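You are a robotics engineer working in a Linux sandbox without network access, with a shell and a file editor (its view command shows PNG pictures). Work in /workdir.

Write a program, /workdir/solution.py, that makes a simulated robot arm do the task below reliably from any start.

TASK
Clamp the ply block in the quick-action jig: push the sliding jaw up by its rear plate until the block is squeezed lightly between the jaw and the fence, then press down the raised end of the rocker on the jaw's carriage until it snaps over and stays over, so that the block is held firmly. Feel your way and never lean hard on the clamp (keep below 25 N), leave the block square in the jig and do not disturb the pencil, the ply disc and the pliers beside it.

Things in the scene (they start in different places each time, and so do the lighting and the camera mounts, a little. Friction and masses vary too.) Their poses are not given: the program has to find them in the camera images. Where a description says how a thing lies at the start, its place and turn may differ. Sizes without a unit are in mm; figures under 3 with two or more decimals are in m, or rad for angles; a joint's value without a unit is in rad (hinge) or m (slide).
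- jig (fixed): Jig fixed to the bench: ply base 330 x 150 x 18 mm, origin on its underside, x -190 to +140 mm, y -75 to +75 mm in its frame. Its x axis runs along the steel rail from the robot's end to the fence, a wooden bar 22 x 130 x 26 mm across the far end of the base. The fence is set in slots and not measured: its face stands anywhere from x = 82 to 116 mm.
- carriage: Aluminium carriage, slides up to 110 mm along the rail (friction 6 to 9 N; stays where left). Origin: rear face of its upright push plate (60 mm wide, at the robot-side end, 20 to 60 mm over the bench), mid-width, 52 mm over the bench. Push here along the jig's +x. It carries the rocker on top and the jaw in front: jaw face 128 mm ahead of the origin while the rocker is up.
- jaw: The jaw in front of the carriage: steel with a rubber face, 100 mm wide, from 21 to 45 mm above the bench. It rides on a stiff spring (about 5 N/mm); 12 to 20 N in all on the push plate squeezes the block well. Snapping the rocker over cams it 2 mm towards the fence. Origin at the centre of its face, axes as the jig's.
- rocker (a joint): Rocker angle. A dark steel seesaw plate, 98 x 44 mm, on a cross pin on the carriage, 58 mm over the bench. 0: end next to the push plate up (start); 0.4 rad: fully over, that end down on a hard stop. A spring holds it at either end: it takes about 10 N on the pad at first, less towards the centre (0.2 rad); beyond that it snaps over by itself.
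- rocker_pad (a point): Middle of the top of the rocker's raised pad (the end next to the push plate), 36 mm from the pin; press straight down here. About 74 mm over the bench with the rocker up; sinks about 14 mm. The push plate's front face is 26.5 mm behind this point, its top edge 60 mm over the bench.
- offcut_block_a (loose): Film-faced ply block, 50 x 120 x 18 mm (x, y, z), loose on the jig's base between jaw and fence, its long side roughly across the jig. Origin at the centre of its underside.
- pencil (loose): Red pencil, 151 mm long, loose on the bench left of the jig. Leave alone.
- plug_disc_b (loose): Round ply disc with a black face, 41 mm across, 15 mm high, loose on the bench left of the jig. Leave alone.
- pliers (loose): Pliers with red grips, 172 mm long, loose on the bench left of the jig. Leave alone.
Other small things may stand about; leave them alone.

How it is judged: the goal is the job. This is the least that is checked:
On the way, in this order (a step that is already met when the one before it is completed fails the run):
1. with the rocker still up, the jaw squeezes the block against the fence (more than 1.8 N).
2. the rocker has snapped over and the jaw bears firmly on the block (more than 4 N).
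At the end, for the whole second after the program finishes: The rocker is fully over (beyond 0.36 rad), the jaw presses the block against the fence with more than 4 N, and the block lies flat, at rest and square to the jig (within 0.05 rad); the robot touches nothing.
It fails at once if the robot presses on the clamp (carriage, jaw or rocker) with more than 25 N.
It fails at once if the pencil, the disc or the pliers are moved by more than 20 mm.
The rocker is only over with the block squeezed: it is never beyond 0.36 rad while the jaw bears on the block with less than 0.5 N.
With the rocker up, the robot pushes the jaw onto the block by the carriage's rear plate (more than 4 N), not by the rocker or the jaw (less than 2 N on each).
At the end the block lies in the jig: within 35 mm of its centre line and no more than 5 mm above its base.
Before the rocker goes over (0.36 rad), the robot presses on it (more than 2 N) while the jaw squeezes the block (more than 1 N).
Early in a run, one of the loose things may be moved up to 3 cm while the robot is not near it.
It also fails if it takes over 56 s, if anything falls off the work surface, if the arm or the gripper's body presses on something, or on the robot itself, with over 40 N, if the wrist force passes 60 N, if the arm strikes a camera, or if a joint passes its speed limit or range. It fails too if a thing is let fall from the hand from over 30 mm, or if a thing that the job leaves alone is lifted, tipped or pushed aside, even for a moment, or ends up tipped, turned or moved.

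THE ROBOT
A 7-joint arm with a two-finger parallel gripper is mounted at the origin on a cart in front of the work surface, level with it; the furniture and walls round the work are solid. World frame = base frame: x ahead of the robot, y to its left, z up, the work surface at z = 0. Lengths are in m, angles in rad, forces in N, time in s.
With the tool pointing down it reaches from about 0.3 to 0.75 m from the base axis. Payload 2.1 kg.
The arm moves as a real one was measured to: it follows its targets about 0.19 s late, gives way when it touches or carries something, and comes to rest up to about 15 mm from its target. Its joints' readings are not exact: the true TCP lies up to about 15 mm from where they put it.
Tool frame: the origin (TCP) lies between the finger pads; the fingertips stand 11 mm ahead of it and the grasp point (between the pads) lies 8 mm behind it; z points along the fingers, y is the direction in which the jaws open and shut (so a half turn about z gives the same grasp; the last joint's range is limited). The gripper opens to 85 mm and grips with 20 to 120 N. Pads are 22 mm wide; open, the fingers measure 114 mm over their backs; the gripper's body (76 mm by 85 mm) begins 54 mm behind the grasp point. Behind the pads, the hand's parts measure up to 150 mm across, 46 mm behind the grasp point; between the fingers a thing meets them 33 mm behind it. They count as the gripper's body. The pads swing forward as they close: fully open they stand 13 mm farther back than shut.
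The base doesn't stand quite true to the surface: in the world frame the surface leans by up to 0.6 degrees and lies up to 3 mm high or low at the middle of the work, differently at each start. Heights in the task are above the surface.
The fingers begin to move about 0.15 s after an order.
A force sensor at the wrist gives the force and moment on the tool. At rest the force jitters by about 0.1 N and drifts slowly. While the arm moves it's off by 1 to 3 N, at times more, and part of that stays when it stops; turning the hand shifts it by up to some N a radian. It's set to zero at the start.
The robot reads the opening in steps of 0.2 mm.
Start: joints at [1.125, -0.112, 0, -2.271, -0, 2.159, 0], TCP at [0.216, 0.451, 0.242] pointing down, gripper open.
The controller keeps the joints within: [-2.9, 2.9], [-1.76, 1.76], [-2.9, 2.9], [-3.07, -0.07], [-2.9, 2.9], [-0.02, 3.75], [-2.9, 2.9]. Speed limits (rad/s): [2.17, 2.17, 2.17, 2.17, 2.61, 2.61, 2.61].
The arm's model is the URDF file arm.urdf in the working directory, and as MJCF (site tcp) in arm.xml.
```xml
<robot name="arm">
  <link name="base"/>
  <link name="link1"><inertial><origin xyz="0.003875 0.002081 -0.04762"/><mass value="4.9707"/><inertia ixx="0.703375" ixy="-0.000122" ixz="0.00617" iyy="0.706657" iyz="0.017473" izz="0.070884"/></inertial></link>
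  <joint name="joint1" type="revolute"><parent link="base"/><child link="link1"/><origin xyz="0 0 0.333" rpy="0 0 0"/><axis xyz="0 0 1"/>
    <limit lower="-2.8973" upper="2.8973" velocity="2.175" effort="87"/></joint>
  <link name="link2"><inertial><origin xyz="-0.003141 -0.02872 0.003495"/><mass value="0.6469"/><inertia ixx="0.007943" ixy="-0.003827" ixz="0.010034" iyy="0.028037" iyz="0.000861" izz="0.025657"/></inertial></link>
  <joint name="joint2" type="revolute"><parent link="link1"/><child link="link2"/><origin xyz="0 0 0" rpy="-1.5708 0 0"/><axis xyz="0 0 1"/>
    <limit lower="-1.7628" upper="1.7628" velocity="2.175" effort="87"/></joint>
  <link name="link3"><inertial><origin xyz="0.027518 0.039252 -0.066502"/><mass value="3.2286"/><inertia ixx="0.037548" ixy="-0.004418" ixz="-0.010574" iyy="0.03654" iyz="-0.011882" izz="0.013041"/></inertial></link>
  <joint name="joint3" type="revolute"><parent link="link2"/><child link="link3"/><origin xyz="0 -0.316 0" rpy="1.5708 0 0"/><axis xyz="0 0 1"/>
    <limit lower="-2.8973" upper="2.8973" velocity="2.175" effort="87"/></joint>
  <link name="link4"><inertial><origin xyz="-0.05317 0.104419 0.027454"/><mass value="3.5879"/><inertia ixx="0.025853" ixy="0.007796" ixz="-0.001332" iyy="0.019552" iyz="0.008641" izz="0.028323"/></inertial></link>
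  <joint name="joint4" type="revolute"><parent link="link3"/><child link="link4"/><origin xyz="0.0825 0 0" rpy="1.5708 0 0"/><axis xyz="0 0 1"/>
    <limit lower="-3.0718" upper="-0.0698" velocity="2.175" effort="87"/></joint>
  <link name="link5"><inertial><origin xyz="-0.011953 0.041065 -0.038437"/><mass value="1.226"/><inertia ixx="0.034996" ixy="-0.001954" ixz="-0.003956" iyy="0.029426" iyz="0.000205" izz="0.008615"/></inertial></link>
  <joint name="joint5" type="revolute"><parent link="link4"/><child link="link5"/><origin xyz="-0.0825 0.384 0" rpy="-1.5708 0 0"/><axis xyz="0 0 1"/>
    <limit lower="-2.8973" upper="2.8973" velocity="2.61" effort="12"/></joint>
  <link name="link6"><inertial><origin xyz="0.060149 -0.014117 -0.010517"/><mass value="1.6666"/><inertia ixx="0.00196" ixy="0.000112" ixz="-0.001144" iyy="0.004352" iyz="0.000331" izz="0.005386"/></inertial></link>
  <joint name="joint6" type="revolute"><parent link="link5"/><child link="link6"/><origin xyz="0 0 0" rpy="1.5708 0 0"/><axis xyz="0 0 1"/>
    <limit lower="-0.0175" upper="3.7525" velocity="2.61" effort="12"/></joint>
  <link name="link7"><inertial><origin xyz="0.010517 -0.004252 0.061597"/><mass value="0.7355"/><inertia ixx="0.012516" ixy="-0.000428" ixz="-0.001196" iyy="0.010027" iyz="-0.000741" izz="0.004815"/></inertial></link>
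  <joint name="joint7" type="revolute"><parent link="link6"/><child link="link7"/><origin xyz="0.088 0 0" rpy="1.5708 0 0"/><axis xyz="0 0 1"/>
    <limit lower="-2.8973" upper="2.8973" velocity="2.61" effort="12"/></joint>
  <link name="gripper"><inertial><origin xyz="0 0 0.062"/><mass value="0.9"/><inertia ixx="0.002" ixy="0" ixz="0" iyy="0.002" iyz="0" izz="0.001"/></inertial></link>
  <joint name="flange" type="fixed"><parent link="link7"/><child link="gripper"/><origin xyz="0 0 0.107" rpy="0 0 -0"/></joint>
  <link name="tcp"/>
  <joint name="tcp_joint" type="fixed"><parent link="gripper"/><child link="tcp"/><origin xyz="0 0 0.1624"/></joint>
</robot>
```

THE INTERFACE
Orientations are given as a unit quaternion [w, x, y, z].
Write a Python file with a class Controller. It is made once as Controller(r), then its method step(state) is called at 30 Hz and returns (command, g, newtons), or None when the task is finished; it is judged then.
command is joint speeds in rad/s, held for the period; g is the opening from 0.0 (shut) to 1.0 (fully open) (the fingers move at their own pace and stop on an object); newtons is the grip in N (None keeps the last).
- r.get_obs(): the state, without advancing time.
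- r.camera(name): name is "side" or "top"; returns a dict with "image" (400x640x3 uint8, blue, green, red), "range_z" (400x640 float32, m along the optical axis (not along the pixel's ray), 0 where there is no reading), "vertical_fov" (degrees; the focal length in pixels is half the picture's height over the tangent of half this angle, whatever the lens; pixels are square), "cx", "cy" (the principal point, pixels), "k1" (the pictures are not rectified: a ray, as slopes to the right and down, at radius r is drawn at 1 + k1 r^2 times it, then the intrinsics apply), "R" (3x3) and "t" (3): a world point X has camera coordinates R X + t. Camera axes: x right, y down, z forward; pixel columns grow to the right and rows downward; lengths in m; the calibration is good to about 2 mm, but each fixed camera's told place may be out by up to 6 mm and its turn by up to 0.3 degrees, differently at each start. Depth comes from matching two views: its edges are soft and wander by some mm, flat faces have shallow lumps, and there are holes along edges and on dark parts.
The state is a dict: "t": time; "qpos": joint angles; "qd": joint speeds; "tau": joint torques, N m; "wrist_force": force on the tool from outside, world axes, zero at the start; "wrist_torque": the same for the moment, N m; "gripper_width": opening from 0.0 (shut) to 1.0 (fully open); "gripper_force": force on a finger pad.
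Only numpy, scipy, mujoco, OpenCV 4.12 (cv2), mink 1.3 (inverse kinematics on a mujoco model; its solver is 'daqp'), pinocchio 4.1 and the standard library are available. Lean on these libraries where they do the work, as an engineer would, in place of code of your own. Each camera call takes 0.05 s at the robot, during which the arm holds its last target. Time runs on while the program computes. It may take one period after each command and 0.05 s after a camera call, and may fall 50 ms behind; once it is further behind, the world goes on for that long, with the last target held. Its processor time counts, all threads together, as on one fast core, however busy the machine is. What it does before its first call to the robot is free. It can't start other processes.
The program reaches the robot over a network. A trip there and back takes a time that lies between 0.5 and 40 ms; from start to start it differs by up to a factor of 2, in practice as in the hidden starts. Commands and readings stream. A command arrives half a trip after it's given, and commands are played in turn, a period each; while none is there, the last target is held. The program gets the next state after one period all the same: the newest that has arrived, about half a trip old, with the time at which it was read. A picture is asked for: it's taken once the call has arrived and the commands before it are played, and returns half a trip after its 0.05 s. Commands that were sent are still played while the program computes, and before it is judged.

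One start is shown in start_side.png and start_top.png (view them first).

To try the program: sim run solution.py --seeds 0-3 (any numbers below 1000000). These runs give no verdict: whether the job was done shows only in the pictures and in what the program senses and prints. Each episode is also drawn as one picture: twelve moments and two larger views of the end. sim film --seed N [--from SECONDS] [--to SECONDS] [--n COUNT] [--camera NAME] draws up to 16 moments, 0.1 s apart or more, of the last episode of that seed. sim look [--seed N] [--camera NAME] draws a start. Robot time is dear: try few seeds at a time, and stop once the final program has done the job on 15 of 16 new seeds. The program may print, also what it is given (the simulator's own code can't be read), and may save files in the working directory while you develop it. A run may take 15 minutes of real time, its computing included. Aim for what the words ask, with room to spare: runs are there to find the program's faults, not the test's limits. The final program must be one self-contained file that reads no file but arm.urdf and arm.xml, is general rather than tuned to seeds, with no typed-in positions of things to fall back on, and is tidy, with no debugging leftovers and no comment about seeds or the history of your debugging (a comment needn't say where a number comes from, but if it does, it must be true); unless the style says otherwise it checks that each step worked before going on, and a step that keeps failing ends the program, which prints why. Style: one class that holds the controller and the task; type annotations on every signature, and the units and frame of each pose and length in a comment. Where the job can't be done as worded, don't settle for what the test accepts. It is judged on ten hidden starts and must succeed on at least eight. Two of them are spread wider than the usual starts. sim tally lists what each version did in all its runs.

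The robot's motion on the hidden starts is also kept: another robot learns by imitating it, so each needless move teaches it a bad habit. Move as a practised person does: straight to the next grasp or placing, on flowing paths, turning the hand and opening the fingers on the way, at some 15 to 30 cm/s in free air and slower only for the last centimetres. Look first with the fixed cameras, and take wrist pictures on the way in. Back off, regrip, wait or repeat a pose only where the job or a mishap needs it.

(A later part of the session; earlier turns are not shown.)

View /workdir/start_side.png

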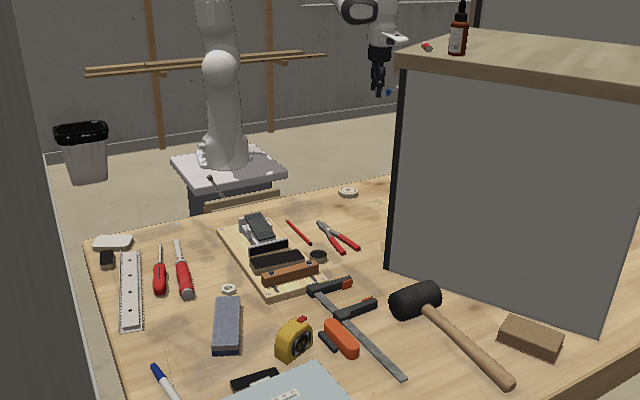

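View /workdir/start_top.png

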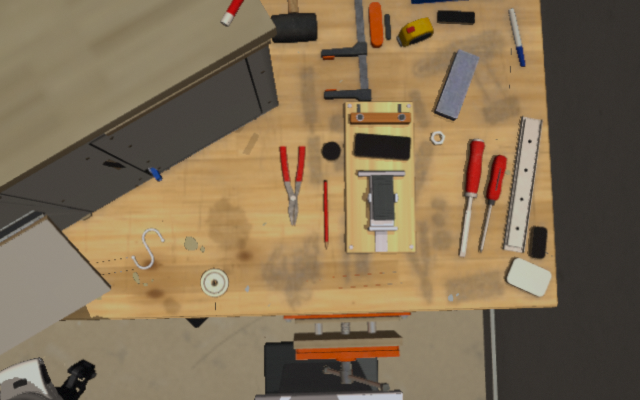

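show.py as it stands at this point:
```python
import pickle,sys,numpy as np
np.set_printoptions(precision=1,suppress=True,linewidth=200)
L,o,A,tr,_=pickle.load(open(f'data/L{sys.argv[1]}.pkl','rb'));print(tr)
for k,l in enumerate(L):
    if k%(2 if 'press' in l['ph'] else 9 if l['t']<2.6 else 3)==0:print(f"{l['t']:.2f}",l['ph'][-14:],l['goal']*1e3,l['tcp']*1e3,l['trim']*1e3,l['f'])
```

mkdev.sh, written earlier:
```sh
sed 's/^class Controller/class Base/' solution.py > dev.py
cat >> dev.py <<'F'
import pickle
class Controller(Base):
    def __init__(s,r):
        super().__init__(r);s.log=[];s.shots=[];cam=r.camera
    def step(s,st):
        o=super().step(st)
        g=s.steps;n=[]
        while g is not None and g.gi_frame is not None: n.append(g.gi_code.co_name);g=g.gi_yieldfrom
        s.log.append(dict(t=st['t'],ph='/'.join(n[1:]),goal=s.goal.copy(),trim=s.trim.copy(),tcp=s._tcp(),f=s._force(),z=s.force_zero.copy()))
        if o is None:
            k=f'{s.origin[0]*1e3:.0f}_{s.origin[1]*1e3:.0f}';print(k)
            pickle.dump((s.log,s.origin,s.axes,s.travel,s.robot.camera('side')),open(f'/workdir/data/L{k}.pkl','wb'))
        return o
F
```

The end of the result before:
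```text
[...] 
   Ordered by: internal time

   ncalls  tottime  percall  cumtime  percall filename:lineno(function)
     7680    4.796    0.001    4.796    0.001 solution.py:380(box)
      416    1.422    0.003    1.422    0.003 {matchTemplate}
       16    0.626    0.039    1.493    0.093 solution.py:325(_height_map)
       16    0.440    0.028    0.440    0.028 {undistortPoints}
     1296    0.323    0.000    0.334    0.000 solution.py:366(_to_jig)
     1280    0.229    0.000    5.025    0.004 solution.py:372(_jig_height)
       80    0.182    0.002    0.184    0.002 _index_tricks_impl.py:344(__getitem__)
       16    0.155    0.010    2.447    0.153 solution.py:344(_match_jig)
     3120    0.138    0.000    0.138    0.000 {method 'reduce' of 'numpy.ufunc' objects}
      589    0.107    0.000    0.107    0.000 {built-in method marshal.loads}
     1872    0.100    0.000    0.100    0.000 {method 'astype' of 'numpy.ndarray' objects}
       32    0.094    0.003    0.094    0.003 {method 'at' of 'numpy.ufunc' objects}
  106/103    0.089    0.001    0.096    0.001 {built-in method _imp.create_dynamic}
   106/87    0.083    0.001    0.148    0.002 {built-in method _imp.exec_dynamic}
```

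```bash
cd /workdir; sh mkdev.sh; sim run dev.py --seeds 1-2; python3 show.py 500_-67 || ls data
```

```text
seed 1: ran (11.4 s, 0.09 s of it while the program computed)
  peaks (forces smoothed over 0.04 s; joint_speed as a share of its limit): {'wrist_N': 17.08, 'joint_speed': 0.34}
  printed:
    Done: the block is squeezed and the rocker lies on its stop.
    500_-67
seed 2: ran (16.48 s, 0.14 s of it while the program computed)
  peaks (forces smoothed over 0.04 s; joint_speed as a share of its limit): {'wrist_N': 17.1, 'joint_speed': 0.33}
  printed:
    Stopped: the rocker does not snap over.
    524_-89
seed 1 drawn, picture: /workdir/pics/film_12_1.png
seed 2 drawn, picture: /workdir/pics/film_12_2.png
2 run
0.06500117177637336
0.00 pproach/_glide [-88.7 582.8 241.7] [-88.9 584.5 241.9] [0. 0. 0.] [0. 0. 0.]
0.45 pproach/_glide [-86.5 551.7 237.8] [-88.2 581.7 240.2] [0. 0. 0.] [-0.4  1.1  0.6]
0.75 pproach/_glide [-80.6 471.4 227.4] [-81.6 543.  230.7] [0. 0. 0.] [ 0.7  1.9 -2.4]
1.05 pproach/_glide [-74.1 382.9 214.8] [-70.3 454.8 221. ] [0. 0. 0.] [-1.2  0.3  1.5]
1.35 pproach/_glide [-67.6 294.5 200.5] [-66.1 362.7 209.5] [0. 0. 0.] [-0.2  0.3  0.7]
1.65 pproach/_glide [-61.2 206.8 183.2] [-62.8 273.8 195.5] [0. 0. 0.] [-0.3  2.4 -0.6]
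1.95 pproach/_glide [-54.8 120.6 159.4] [-60.8 188.1 181.6] [0. 0. 0.] [ 1.9  0.5 -0.4]
2.25 pproach/_glide [-49.4  46.3 122.3] [-61.3 107.3 155.7] [0. 0. 0.] [ 2.  -0.  -0.7]
2.55 pproach/_glide [-44.6   8.4  79.1] [-57.2  43.6 120.1] [ 4.6 -4.  -3.2] [-0.3  0.1 -0.7]
2.65 pproach/_glide [-42.2   3.3  67. ] [-53.9  28.8 106.2] [ 6.6 -6.2 -5.2] [ 0.2 -0.1  1.1]
2.75 pproach/_glide [-38.9   0.8  57.4] [-49.8  16.2  91.8] [ 7.9 -7.8 -7.3] [-0.4 -0.7  1.6]
2.85 pproach/_glide [-34.2   0.   51.8] [-45.3   6.8  77. ] [ 8.7 -8.6 -9. ] [ 0.2 -0.7  0.1]
2.95 feel_for_plate [-29.5   0.   51. ] [-40.8   0.6  62.9] [  8.9  -8.7 -10. ] [-1.5 -0.1 -0.9]
3.05 feel_for_plate [-25.   0.  51.] [-36.2  -2.7  51.4] [ 8.9 -8.1 -9.9] [-0.5 -0.8 -2.3]
3.15 feel_for_plate [-20.5   0.   51. ] [-31.3  -4.3  44.3] [ 8.9 -7.1 -8.7] [ 0.3  0.4 -1.2]
3.25 feel_for_plate [-16.   0.  51.] [-25.6  -4.9  41.8] [ 8.9 -6.  -6.5] [ 0.8  0.7 -2.2]
3.35 feel_for_plate [-11.5   0.   51. ] [-19.5  -5.3  42.3] [ 8.9 -4.7 -4.3] [-1.   0.1 -1.6]
3.45 feel_for_plate [-7.  0. 51.] [-13.7  -5.7  44.3] [ 8.9 -3.3 -2.4] [ 0.   0.6 -0.4]
3.55 feel_for_plate [-2.5  0.  51. ] [-8.7 -5.8 46.7] [ 8.9 -1.8 -1.1] [ 0.2  0.8 -1.6]
3.65 ze_block/_push [ 2.8  0.  51. ] [-4.9 -5.3 48.8] [ 8.9 -0.9 -0.6] [-4.4 -3.8 -3.8]
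3.75 ze_block/_push [ 9.8  0.  51. ] [-4.8 -5.3 48.8] [ 8.9 -0.9 -0.6] [-5.7 -2.7  0.3]
3.85 ze_block/_push [16.8  0.  51. ] [-4.5 -5.3 48.9] [ 8.9 -0.9 -0.6] [-7.4 -1.6  0.2]
3.95 ze_block/_push [23.8  0.  51. ] [-2.7 -5.4 49. ] [ 8.9 -0.9 -0.6] [-8.7 -1.4 -0.8]
4.05 ze_block/_push [30.8  0.  51. ] [ 1.4 -5.4 49. ] [ 8.9 -0.9 -0.6] [-8.1 -1.1  0.4]
4.15 ze_block/_push [37.8  0.  51. ] [ 7.2 -5.4 49.1] [ 8.9 -0.9 -0.6] [-8.3 -2.1  0.8]
4.25 ze_block/_push [44.8  0.  51. ] [13.8 -5.4 49.1] [ 8.9 -0.9 -0.6] [-8.7 -2.4  0.3]
4.35 ze_block/_push [51.8  0.  51. ] [20.6 -5.4 49.1] [ 8.9 -0.9 -0.6] [-8.3 -1.8  0.8]
4.45 ze_block/_push [58.8  0.  51. ] [27.4 -5.4 49.2] [ 8.9 -0.9 -0.6] [-8.8 -1.8  1.2]
4.55 ze_block/_push [65.4  0.  51. ] [34.1 -5.4 49.2] [ 8.9 -0.9 -0.6] [-7.6 -1.8  1. ]
4.65 ze_block/_push [70.3  0.  51. ] [40.8 -5.4 49.2] [ 8.9 -0.9 -0.6] [-8.3 -2.4  1. ]
4.75 ze_block/_push [73.5  0.  51. ] [47.3 -5.4 49.3] [ 8.9 -0.9 -0.6] [-8.  -1.5  1.2]
4.85 ze_block/_push [76.  0. 51.] [53.2 -5.4 49.3] [ 8.9 -0.9 -0.6] [-7.7 -1.7  1.4]
4.95 ze_block/_push [78.5  0.  51. ] [58.  -5.4 49.3] [ 8.9 -0.9 -0.6] [-8.7 -1.9  1.1]
5.05 ze_block/_push [81.   0.  51.2] [59.1 -5.4 49.4] [ 8.9 -0.9 -0.6] [-11.1  -0.6   2.3]
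5.15 ze_block/_push [83.5  0.  51.3] [59.  -5.4 49.4] [ 8.9 -0.9 -0.6] [-12.3  -0.8   4. ]
5.25 ze_block/_push [86.   0.  51.5] [59.1 -5.4 49.4] [ 8.9 -0.9 -0.6] [-13.3  -0.5   3.1]
5.35 ze_block/_push [88.3  0.  51.7] [59.3 -5.4 49.5] [ 8.9 -0.9 -0.6] [-14.6  -1.    4.1]
5.45 _rocker/_glide [88.7  0.  51.8] [59.5 -5.4 49.5] [ 8.9 -0.9 -0.6] [-15.7  -1.1   4.3]
5.55 _rocker/_glide [83.8  0.  51.8] [59.7 -5.4 49.6] [ 8.9 -0.9 -0.6] [-16.2  -0.9   4.8]
5.65 _rocker/_glide [73.1  0.  51.8] [59.6 -5.4 49.5] [ 8.9 -0.9 -0.6] [-15.7  -0.4   4.3]
5.75 _rocker/_glide [60.9  0.  51.8] [59.5 -5.4 49.5] [ 8.9 -0.9 -0.6] [-13.6   0.1   4.8]
5.85 _rocker/_glide [51.5  0.  51.8] [59.2 -5.4 49.3] [ 8.9 -0.9 -0.6] [-9.1 -0.5  5.1]
5.95 _rocker/_glide [49.3  0.  62.3] [59.  -5.6 49.2] [ 8.9 -0.9 -0.6] [-3.5  1.8  2. ]
6.05 _rocker/_glide [50.2  0.  78.7] [58.9 -5.5 49.2] [ 8.9 -0.9 -0.6] [-1.  -0.5 -1.1]
6.15 _rocker/_glide [54.8  0.  95.8] [59.  -5.5 52.1] [ 8.9 -0.9 -0.6] [-2.3  0.9 -4.3]
6.25 _rocker/_glide [ 64.2   0.  110.7] [59.2 -6.  59.4] [ 8.9 -0.9 -0.6] [-3.3  1.  -4.3]
6.35 _rocker/_glide [ 77.1   0.  119.3] [59.4 -5.4 70.8] [ 8.9 -0.9 -0.6] [-5.4 -0.2 -6. ]
6.45 _rocker/_glide [ 89.6   0.  121.7] [65.8 -4.2 86.6] [ 8.9 -0.9 -0.6] [-0.4 -0.5 -2.4]
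6.55 _rocker/_glide [ 98.7   0.  118.7] [ 80.4  -1.7 105.3] [ 8.9 -0.9 -0.6] [0.3 2.1 1.1]
6.65 _rocker/_glide [102.2   0.  112.9] [ 93.3   0.1 118.2] [ 8.9 -0.9 -0.6] [ 0.3 -0.3  0.3]
6.75 /_feel_for_pad [102.5   0.  108.8] [101.9   1.6 123. ] [ 8.4 -1.  -0.6] [ 1.5 -0.   2.7]
6.85 /_feel_for_pad [102.5   0.  105.3] [106.2   2.7 119.9] [ 7.2 -1.6 -0.6] [1.4 0.9 1.1]
6.95 /_feel_for_pad [102.5   0.  101.8] [106.1   3.2 112.9] [ 6.2 -2.3 -0.6] [0.1 1.2 1.5]
7.05 /_feel_for_pad [102.5   0.   98.3] [104.2   2.6 106.2] [ 5.7 -3.1 -0.6] [1.6 0.  0.2]
7.15 /_feel_for_pad [102.5   0.   94.8] [102.1   1.4 101.5] [ 5.6 -3.5 -0.6] [0.9 1.2 1. ]
7.25 /_feel_for_pad [102.5   0.   91.3] [101.    0.1  98.3] [ 5.9 -3.7 -0.6] [0.4 0.1 0.9]
7.35 /_feel_for_pad [102.5   0.   87.8] [100.6  -0.9  95.7] [ 6.4 -3.5 -0.6] [-0.  -0.1  1.5]
7.48 _rocker/_press [102.5   0.   84.7] [100.6  -1.2  93.2] [ 6.7 -3.3 -0.6] [-3.9  2.1 10.5]
7.55 _rocker/_press [102.5   0.   83.9] [100.8  -1.3  93.3] [ 6.7 -3.3 -0.6] [-4.2  1.7  9.5]
7.62 _rocker/_press [102.5   0.   83.1] [100.7  -1.3  93.2] [ 6.7 -3.3 -0.6] [-4.1  2.5 10.6]
7.68 _rocker/_press [102.5   0.   82.3] [100.7  -1.3  93.1] [ 6.7 -3.3 -0.6] [-4.5  1.6 11.3]
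7.75 _rocker/_press [102.5   0.   81.5] [100.7  -1.3  93. ] [ 6.7 -3.3 -0.6] [-4.4  1.6 11.3]
7.82 _rocker/_press [102.5   0.   80.7] [100.7  -1.3  93. ] [ 6.7 -3.3 -0.6] [-4.3  1.9 11.5]
7.88 _rocker/_press [102.5   0.   79.9] [100.6  -1.3  92.9] [ 6.7 -3.3 -0.6] [-4.1  1.6 10.9]
7.95 _rocker/_press [102.5   0.   79.1] [100.6  -1.3  92.8] [ 6.7 -3.3 -0.6] [-3.9  1.4 10.9]
8.02 _rocker/_press [102.5   0.   78.3] [100.5  -1.3  92.7] [ 6.7 -3.3 -0.6] [-3.9  1.3 11. ]
8.08 _rocker/_press [102.5   0.   77.5] [100.5  -1.3  92.6] [ 6.7 -3.3 -0.6] [-3.9  1.2 10.9]
8.15 _rocker/_press [102.5   0.   76.7] [100.5  -1.3  92.5] [ 6.7 -3.3 -0.6] [-3.7  1.2 10.8]
8.22 _rocker/_press [102.5   0.   75.9] [100.3  -1.3  92.2] [ 6.7 -3.3 -0.6] [-3.4  1.4 10. ]
8.28 _rocker/_press [102.5   0.   75.1] [100.1  -1.3  91.7] [ 6.7 -3.3 -0.6] [-3.5  1.1  9.9]
8.35 _rocker/_press [102.5   0.   74.3] [99.8 -1.3 90.8] [ 6.7 -3.3 -0.6] [-3.6  0.7  9. ]
8.42 _rocker/_press [102.5   0.   81. ] [99.4 -1.3 89.4] [ 6.7 -3.3 -0.6] [-3.2  0.9  8.4]
8.48 _rocker/_press [102.5   0.   81.2] [98.9 -1.3 87.4] [ 6.7 -3.3 -0.6] [-2.6  0.9  5.8]
8.55 _rocker/_press [102.5   0.   80. ] [98.3 -1.4 85.3] [ 6.7 -3.3 -0.6] [-2.1  0.9  3.9]
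8.62 _rocker/_press [102.5   0.   78.8] [98.2 -1.5 84. ] [ 6.7 -3.3 -0.6] [-0.1  0.8  1.3]
8.68 _rocker/_press [102.5   0.   77.6] [99.3 -1.9 83. ] [ 6.7 -3.3 -0.6] [0.9 0.  1. ]
8.75 _rocker/_press [102.5   0.   76.4] [100.3  -1.9  81.8] [ 6.7 -3.3 -0.6] [1.2 0.2 1.2]
8.82 _rocker/_press [102.5   0.   75.2] [100.8  -1.7  80.4] [ 6.7 -3.3 -0.6] [ 0.7 -0.1  1.4]
8.88 _rocker/_press [102.5   0.   74. ] [101.1  -1.6  79. ] [ 6.7 -3.3 -0.6] [-0.4  0.1  4.3]
8.95 ithdraw/_glide [101.6   0.2  74.9] [101.2  -1.7  78.9] [ 6.7 -3.3 -0.6] [-3.7  2.3  6.5]
9.05 ithdraw/_glide [99.1  0.6 81.1] [101.2  -1.7  78.9] [ 6.7 -3.3 -0.6] [-3.6  2.   6.7]
9.15 ithdraw/_glide [98.1  0.4 93.7] [101.2  -1.7  78.9] [ 6.7 -3.3 -0.6] [-3.4  1.8  7. ]
9.25 ithdraw/_glide [ 98.6  -0.1 107.8] [101.4  -1.7  79.4] [ 6.7 -3.3 -0.6] [0.6 0.5 1. ]
9.35 ithdraw/_glide [ 99.5  -0.7 118.9] [103.3  -3.   82.7] [ 6.7 -3.3 -0.6] [0.2 0.  0.3]
9.45 ithdraw/_glide [100.3  -1.1 127.1] [105.9  -5.   91.4] [ 6.7 -3.3 -0.6] [0.6 0.9 0.3]
9.55 ithdraw/_glide [100.9  -1.4 132.4] [108.3  -5.9 103.4] [ 6.7 -3.3 -0.6] [1.6 0.6 1.5]
9.65 ithdraw/_glide [101.1  -1.6 134.7] [110.1  -5.9 115.1] [ 6.7 -3.3 -0.6] [ 1.1 -0.6  1.6]
9.75 withdraw/_wait [101.2  -1.6 135. ] [111.   -5.6 123.7] [ 6.7 -3.3 -0.6] [0.7 0.4 2.5]
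9.85 withdraw/_wait [101.2  -1.6 135. ] [111.   -5.3 128.1] [ 6.7 -3.3 -0.6] [0.6 0.  1.8]
9.95 withdraw/_wait [101.2  -1.6 135. ] [110.8  -5.1 129.2] [ 6.7 -3.3 -0.6] [0.5 0.3 0.9]
```

```bash
cd /workdir; python3 show.py 524_-89 | awk '$1>2.7 && $1<12.5'
```

View /workdir/pics/film_12_2.png

```text
2.80 pproach/_glide [-40.7   0.9  59.8] [-63.7  10.6  93.7] [10.4 -0.3 -5.6] [-0.7 -1.  -1.7]
2.90 pproach/_glide [-35.9   0.1  53.1] [-53.5   4.8  79.5] [12.3 -0.5 -7.2] [-1.2  0.3 -0.5]
3.00 pproach/_glide [-31.   0.  51.] [-44.7   1.   66.2] [13.2 -0.5 -8.2] [ 0.5 -0.9  0.3]
3.10 feel_for_plate [-26.5   0.   51. ] [-37.2  -1.2  54.9] [13.2 -0.2 -8.5] [ 0.3  0.9 -1.2]
3.20 feel_for_plate [-22.   0.  51.] [-30.6  -2.5  47.3] [13.2  0.3 -7.9] [-0.3 -0.1 -0.5]
3.30 feel_for_plate [-17.5   0.   51. ] [-24.   -2.8  44. ] [13.2  1.  -6.3] [ 0.5 -0.2 -0.2]
3.40 feel_for_plate [-13.   0.  51.] [-17.5  -2.5  43.6] [13.2  1.7 -4.5] [ 0.2  0.6 -0.3]
3.50 feel_for_plate [-8.5  0.  51. ] [-11.2  -1.9  45. ] [13.2  2.2 -2.9] [0.  0.4 0.1]
3.60 ze_block/_push [-2.3  0.  51. ] [-8.5 -1.5 45.9] [13.2  2.3 -2.4] [-4.2 -0.9  1.6]
3.70 ze_block/_push [ 4.7  0.  51. ] [-8.5 -1.6 46. ] [13.2  2.3 -2.4] [-6.3 -0.8  2. ]
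3.80 ze_block/_push [11.7  0.  51. ] [-8.3 -1.7 46.2] [13.2  2.3 -2.4] [-7.8 -0.4  1.4]
3.90 ze_block/_push [18.7  0.  51. ] [-5.8 -1.9 46.3] [13.2  2.3 -2.4] [-8.4 -0.5  1.1]
4.00 ze_block/_push [25.7  0.  51. ] [-1.1 -2.1 46.4] [13.2  2.3 -2.4] [-8.   0.2  0.7]
4.10 ze_block/_push [32.7  0.  51. ] [ 4.8 -2.3 46.5] [13.2  2.3 -2.4] [-8.1 -1.   0.7]
4.20 ze_block/_push [39.7  0.  51. ] [11.3 -2.5 46.6] [13.2  2.3 -2.4] [-9.4 -0.5  1.5]
4.30 ze_block/_push [46.7  0.  51. ] [17.9 -2.8 46.7] [13.2  2.3 -2.4] [-8.2 -0.5  1. ]
4.40 ze_block/_push [53.7  0.  51. ] [24.8 -3.  46.8] [13.2  2.3 -2.4] [-9.  -0.8  0.9]
4.50 ze_block/_push [60.2  0.  51. ] [31.7 -3.3 46.9] [13.2  2.3 -2.4] [-10.1  -0.2   2. ]
4.60 ze_block/_push [65.  0. 51.] [38.6 -3.5 47. ] [13.2  2.3 -2.4] [-8.4 -1.   1.4]
4.70 ze_block/_push [68.2  0.  51. ] [45.4 -3.7 47. ] [13.2  2.3 -2.4] [-8.1 -1.5  2. ]
4.80 ze_block/_push [70.7  0.  51. ] [51.5 -3.9 47.1] [13.2  2.3 -2.4] [-7.9 -0.5  1.2]
4.90 ze_block/_push [73.2  0.  51. ] [56.4 -4.1 47.1] [13.2  2.3 -2.4] [-9.4 -1.5  2.9]
5.00 ze_block/_push [75.7  0.  51.2] [57.  -4.2 47.3] [13.2  2.3 -2.4] [-12.   -1.5   3.2]
5.10 ze_block/_push [78.2  0.  51.4] [57.  -4.2 47.3] [13.2  2.3 -2.4] [-12.6  -1.9   3.7]
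5.20 ze_block/_push [80.7  0.  51.5] [57.1 -4.2 47.4] [13.2  2.3 -2.4] [-13.7  -1.7   3.7]
5.30 ze_block/_push [82.5  0.  51.8] [57.3 -4.3 47.5] [13.2  2.3 -2.4] [-15.1  -1.8   4.3]
5.40 _rocker/_glide [81.5  0.  51.8] [57.5 -4.3 47.5] [13.2  2.3 -2.4] [-16.3  -1.8   5. ]
5.50 _rocker/_glide [74.6  0.  51.8] [57.6 -4.4 47.6] [13.2  2.3 -2.4] [-16.7  -2.2   5.2]
5.60 _rocker/_glide [62.7  0.  51.8] [57.5 -4.4 47.6] [13.2  2.3 -2.4] [-15.8  -2.2   5.2]
5.70 _rocker/_glide [52.3  0.  51.8] [57.3 -4.4 47.4] [13.2  2.3 -2.4] [-12.9  -1.5   7. ]
5.80 _rocker/_glide [47.6  0.  58.1] [57.1 -4.3 47.3] [13.2  2.3 -2.4] [-8.3 -2.1  5.7]
5.90 _rocker/_glide [47.5  0.  72.8] [57.1 -4.2 47.2] [13.2  2.3 -2.4] [-4.2 -1.8  1.8]
6.00 _rocker/_glide [50.7  0.  90.3] [57.3 -3.8 48. ] [13.2  2.3 -2.4] [-2.3 -0.6 -2.5]
6.10 _rocker/_glide [ 58.3   0.  106.3] [57.8 -2.4 52.6] [13.2  2.3 -2.4] [-5.2 -0.3 -5.2]
6.20 _rocker/_glide [ 70.7   0.  117.2] [58.3 -0.6 61.6] [13.2  2.3 -2.4] [-4.5  0.5 -5.4]
6.30 _rocker/_glide [ 83.6   0.  121.6] [59.   1.2 74.5] [13.2  2.3 -2.4] [-5.8  0.4 -4.6]
6.40 _rocker/_glide [ 94.2   0.  120.3] [73.   3.4 93.4] [13.2  2.3 -2.4] [-0.8 -0.4 -0.3]
6.50 _rocker/_glide [ 99.6   0.  114.8] [ 88.4   5.5 111.1] [13.2  2.3 -2.4] [1.  0.4 1.4]
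6.60 _rocker/_glide [100.5   0.  110. ] [ 99.   5. 121.] [13.2  2.3 -2.4] [ 0.3 -0.6  1.1]
6.67 _rocker/_press [100.5   0.  108. ] [103.7   4.  122.1] [13.2  2.3 -2.4] [ 2.4 -0.4  2.9]
6.73 _rocker/_press [100.5   0.  110.3] [106.4   2.8 119.4] [13.2  2.3 -2.4] [3.8 0.8 2.4]
6.80 _rocker/_press [100.5   0.  111.9] [107.3   1.9 114.6] [13.2  2.3 -2.4] [3.7 1.1 2.1]
6.87 _rocker/_press [100.5   0.  110.7] [107.2   1.3 109.7] [13.2  2.3 -2.4] [2.6 0.6 2.3]
6.93 _rocker/_press [100.5   0.  109.5] [107.4   1.1 106.6] [13.2  2.3 -2.4] [2.3 0.3 2.1]
7.00 _rocker/_press [100.5   0.  108.3] [108.    1.3 105.4] [13.2  2.3 -2.4] [2.6 0.3 2.1]
7.07 _rocker/_press [100.5   0.  107.1] [108.6   1.6 105.2] [13.2  2.3 -2.4] [2.2 0.2 2.2]
7.13 _rocker/_press [100.5   0.  105.9] [108.9   1.8 105.3] [13.2  2.3 -2.4] [2.4 0.2 2.4]
7.20 _rocker/_press [100.5   0.  104.7] [108.9   1.9 105.2] [13.2  2.3 -2.4] [2.1 0.1 2.7]
7.27 _rocker/_press [100.5   0.  103.5] [108.8   2.  104.9] [13.2  2.3 -2.4] [2.  0.  2.9]
7.33 _rocker/_press [100.5   0.  102.3] [108.5   1.9 104.1] [13.2  2.3 -2.4] [1.8 0.5 2.1]
7.40 _rocker/_press [100.5   0.  101.1] [108.2   1.8 103.2] [13.2  2.3 -2.4] [2.1 0.5 2.3]
7.47 _rocker/_press [100.5   0.   99.9] [107.8   1.7 102. ] [13.2  2.3 -2.4] [2.3 0.3 2.2]
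7.53 _rocker/_press [100.5   0.   98.7] [107.3   1.6 100.8] [13.2  2.3 -2.4] [2.6 0.  2.5]
7.60 _rocker/_press [100.5   0.   97.5] [106.9   1.5  99.5] [13.2  2.3 -2.4] [2.5 0.2 2.7]
7.67 _rocker/_press [100.5   0.   96.3] [106.5   1.4  98.3] [13.2  2.3 -2.4] [2.6 0.4 2.1]
7.73 _rocker/_press [100.5   0.   95.1] [106.2   1.3  97.2] [13.2  2.3 -2.4] [2.3 0.2 1.8]
7.80 _rocker/_glide [100.5   0.   96.4] [105.9   1.2  96.1] [13.2  2.3 -2.4] [2.  0.4 2.3]
7.90 _rocker/_glide [100.5   0.  103.1] [105.4   1.1  94.5] [13.2  2.3 -2.4] [ 1.8 -0.3  2. ]
8.00 _rocker/_glide [100.5   0.  111.1] [105.6   1.1  94.1] [13.2  2.3 -2.4] [2.2 0.  2.2]
8.10 _rocker/_glide [100.5   0.  118.9] [107.7   1.7  96. ] [13.2  2.3 -2.4] [2.6 0.1 3.2]
8.20 _rocker/_glide [100.5   0.  124.4] [111.4   2.9  99.6] [13.2  2.3 -2.4] [2.6 0.2 2.1]
8.30 _rocker/_glide [100.5   0.  126.9] [114.3   3.7 104.8] [13.2  2.3 -2.4] [2.1 1.  1.9]
8.40 p_rocker/_wait [100.5   0.  127.1] [115.8   3.9 110.7] [13.2  2.3 -2.4] [2.9 0.6 2.2]
8.50 p_rocker/_wait [100.5   0.  127.1] [116.4   3.8 115.4] [13.2  2.3 -2.4] [ 2.9 -0.4  2.3]
8.60 p_rocker/_wait [100.5   0.  127.1] [116.4   3.8 117.8] [13.2  2.3 -2.4] [2.5 0.1 2. ]
8.67 _rocker/_press [100.5   0.  127.1] [116.3   3.8 118.2] [13.2  2.3 -2.4] [2.4 0.1 2.4]
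8.73 _rocker/_press [100.5   0.  125.9] [116.2   3.8 118.2] [13.2  2.3 -2.4] [2.5 0.1 1.6]
8.80 _rocker/_press [100.5   0.  124.7] [116.1   3.8 118.2] [13.2  2.3 -2.4] [2.4 0.  2. ]
8.87 _rocker/_press [100.5   0.  123.5] [116.1   3.8 118.2] [13.2  2.3 -2.4] [2.5 0.1 2.1]
8.93 _rocker/_press [100.5   0.  122.3] [116.1   3.8 118.2] [13.2  2.3 -2.4] [2.7 0.1 2. ]
9.00 _rocker/_press [100.5   0.  121.1] [116.1   3.8 118.2] [13.2  2.3 -2.4] [2.6 0.1 1.9]
9.07 _rocker/_press [100.5   0.  119.9] [116.1   3.8 118.2] [13.2  2.3 -2.4] [ 2.6 -0.   2. ]
9.13 _rocker/_press [100.5   0.  118.7] [116.1   3.8 118.2] [13.2  2.3 -2.4] [2.6 0.  1.9]
9.20 _rocker/_press [100.5   0.  117.5] [116.1   3.8 118.1] [13.2  2.3 -2.4] [2.5 0.2 1.9]
9.27 _rocker/_press [100.5   0.  116.3] [116.    3.8 117.8] [13.2  2.3 -2.4] [2.7 0.1 1.9]
9.33 _rocker/_press [100.5   0.  115.1] [115.8   3.7 117.2] [13.2  2.3 -2.4] [2.6 0.2 2.2]
9.40 _rocker/_press [100.5   0.  113.9] [115.5   3.5 116.3] [13.2  2.3 -2.4] [2.2 0.5 2.5]
9.47 _rocker/_press [100.5   0.  112.7] [115.2   3.3 115.2] [13.2  2.3 -2.4] [2.5 0.3 2.4]
9.53 _rocker/_press [100.5   0.  111.5] [114.8   3.1 114. ] [13.2  2.3 -2.4] [ 2.5 -0.2  2.2]
9.60 _rocker/_press [100.5   0.  110.3] [114.4   2.8 112.8] [13.2  2.3 -2.4] [ 2.6 -0.1  2. ]
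9.67 _rocker/_press [100.5   0.  109.1] [114.    2.6 111.5] [13.2  2.3 -2.4] [2.5 0.7 2.5]
9.73 _rocker/_press [100.5   0.  107.9] [113.6   2.4 110.4] [13.2  2.3 -2.4] [2.7 0.  2.1]
9.80 _rocker/_press [100.5   0.  106.7] [113.3   2.2 109.3] [13.2  2.3 -2.4] [2.4 0.1 2.2]
9.87 _rocker/_press [100.5   0.  105.5] [112.9   2.  108.2] [13.2  2.3 -2.4] [2.2 0.4 2. ]
9.93 _rocker/_press [100.5   0.  104.3] [112.5   1.9 107.1] [13.2  2.3 -2.4] [ 2.4 -0.3  1.8]
10.00 _rocker/_press [100.5   0.  103.1] [112.2   1.9 106.1] [13.2  2.3 -2.4] [2.  0.2 2.7]
10.07 _rocker/_press [100.5   0.  101.9] [111.8   1.9 105. ] [13.2  2.3 -2.4] [2.3 0.1 2.7]
10.13 _rocker/_press [100.5   0.  100.7] [111.4   1.9 103.9] [13.2  2.3 -2.4] [ 2.7 -0.1  2.1]
10.20 _rocker/_press [100.5   0.   99.5] [111.2   2.  102.9] [13.2  2.3 -2.4] [ 2.2 -0.1  2.3]
10.27 _rocker/_press [100.5   0.   98.3] [111.1   2.  101.8] [13.2  2.3 -2.4] [ 2.6 -0.1  2.1]
10.33 _rocker/_press [100.5   0.   97.1] [111.1   2.  100.7] [13.2  2.3 -2.4] [2.6 0.3 2.1]
10.40 _rocker/_press [100.5   0.   95.9] [111.1   2.   99.5] [13.2  2.3 -2.4] [2.  0.2 2.3]
10.47 _rocker/_press [100.5   0.   94.7] [111.1   2.   98.3] [13.2  2.3 -2.4] [2.  0.2 2.1]
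10.53 _rocker/_press [100.5   0.   93.5] [111.1   1.9  97.1] [13.2  2.3 -2.4] [2.1 0.4 2.1]
10.60 _rocker/_glide [100.5   0.   94.8] [111.2   1.8  95.9] [13.2  2.3 -2.4] [2.2 0.2 2.2]
10.70 _rocker/_glide [100.5   0.  101.2] [111.2   1.6  94.1] [13.2  2.3 -2.4] [2.6 1.3 2.2]
10.80 _rocker/_glide [100.5   0.  109. ] [111.1   1.5  93.4] [13.2  2.3 -2.4] [2.4 0.3 2.5]
10.90 _rocker/_glide [100.5   0.  116.9] [111.2   1.5  93.8] [13.2  2.3 -2.4] [2.5 0.1 2.3]
11.00 _rocker/_glide [100.5   0.  123.1] [112.2   2.1  96.4] [13.2  2.3 -2.4] [2.3 0.1 1.6]
11.10 _rocker/_glide [100.5   0.  126.4] [114.5   2.8 101.9] [13.2  2.3 -2.4] [1.3 0.2 2. ]
11.20 p_rocker/_wait [100.5   0.  127.1] [116.2   3.2 108.8] [13.2  2.3 -2.4] [2.4 0.6 2.9]
11.30 p_rocker/_wait [100.5   0.  127.1] [116.8   3.3 114.6] [13.2  2.3 -2.4] [2.  0.3 2.9]
11.40 p_rocker/_wait [100.5   0.  127.1] [116.9   3.4 117.8] [13.2  2.3 -2.4] [ 2.3 -0.   2.8]
11.53 _rocker/_press [100.5   0.  126.5] [116.8   3.4 118.6] [13.2  2.3 -2.4] [2.2 0.1 1.7]
11.60 _rocker/_press [100.5   0.  125.3] [116.7   3.4 118.6] [13.2  2.3 -2.4] [2.  0.1 2. ]
11.67 _rocker/_press [100.5   0.  124.1] [116.7   3.5 118.6] [13.2  2.3 -2.4] [2.2 0.1 2. ]
11.73 _rocker/_press [100.5   0.  122.9] [116.7   3.5 118.6] [13.2  2.3 -2.4] [2.3 0.1 2. ]
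11.80 _rocker/_press [100.5   0.  121.7] [116.7   3.5 118.6] [13.2  2.3 -2.4] [2.1 0.3 2.1]
11.87 _rocker/_press [100.5   0.  120.5] [116.7   3.5 118.6] [13.2  2.3 -2.4] [2.4 0.3 2.1]
11.93 _rocker/_press [100.5   0.  119.3] [116.7   3.5 118.6] [13.2  2.3 -2.4] [2.4 0.3 2.1]
12.00 _rocker/_press [100.5   0.  118.1] [116.7   3.4 118.5] [13.2  2.3 -2.4] [2.5 0.2 2.3]
12.07 _rocker/_press [100.5   0.  116.9] [116.5   3.4 118.3] [13.2  2.3 -2.4] [2.6 0.2 2.1]
12.13 _rocker/_press [100.5   0.  115.7] [116.2   3.3 117.7] [13.2  2.3 -2.4] [2.5 0.5 1.6]
12.20 _rocker/_press [100.5   0.  114.5] [115.9   3.1 116.8] [13.2  2.3 -2.4] [2.6 0.1 2.3]
12.27 _rocker/_press [100.5   0.  113.3] [115.5   2.9 115.7] [13.2  2.3 -2.4] [ 2.9 -0.1  2.3]
12.33 _rocker/_press [100.5   0.  112.1] [115.1   2.7 114.5] [13.2  2.3 -2.4] [2.8 0.4 2.4]
12.40 _rocker/_press [100.5   0.  110.9] [114.7   2.4 113.3] [13.2  2.3 -2.4] [2.3 0.6 2.7]
12.47 _rocker/_press [100.5   0.  109.7] [114.3   2.2 112.1] [13.2  2.3 -2.4] [ 2.4 -0.3  2.3]
```

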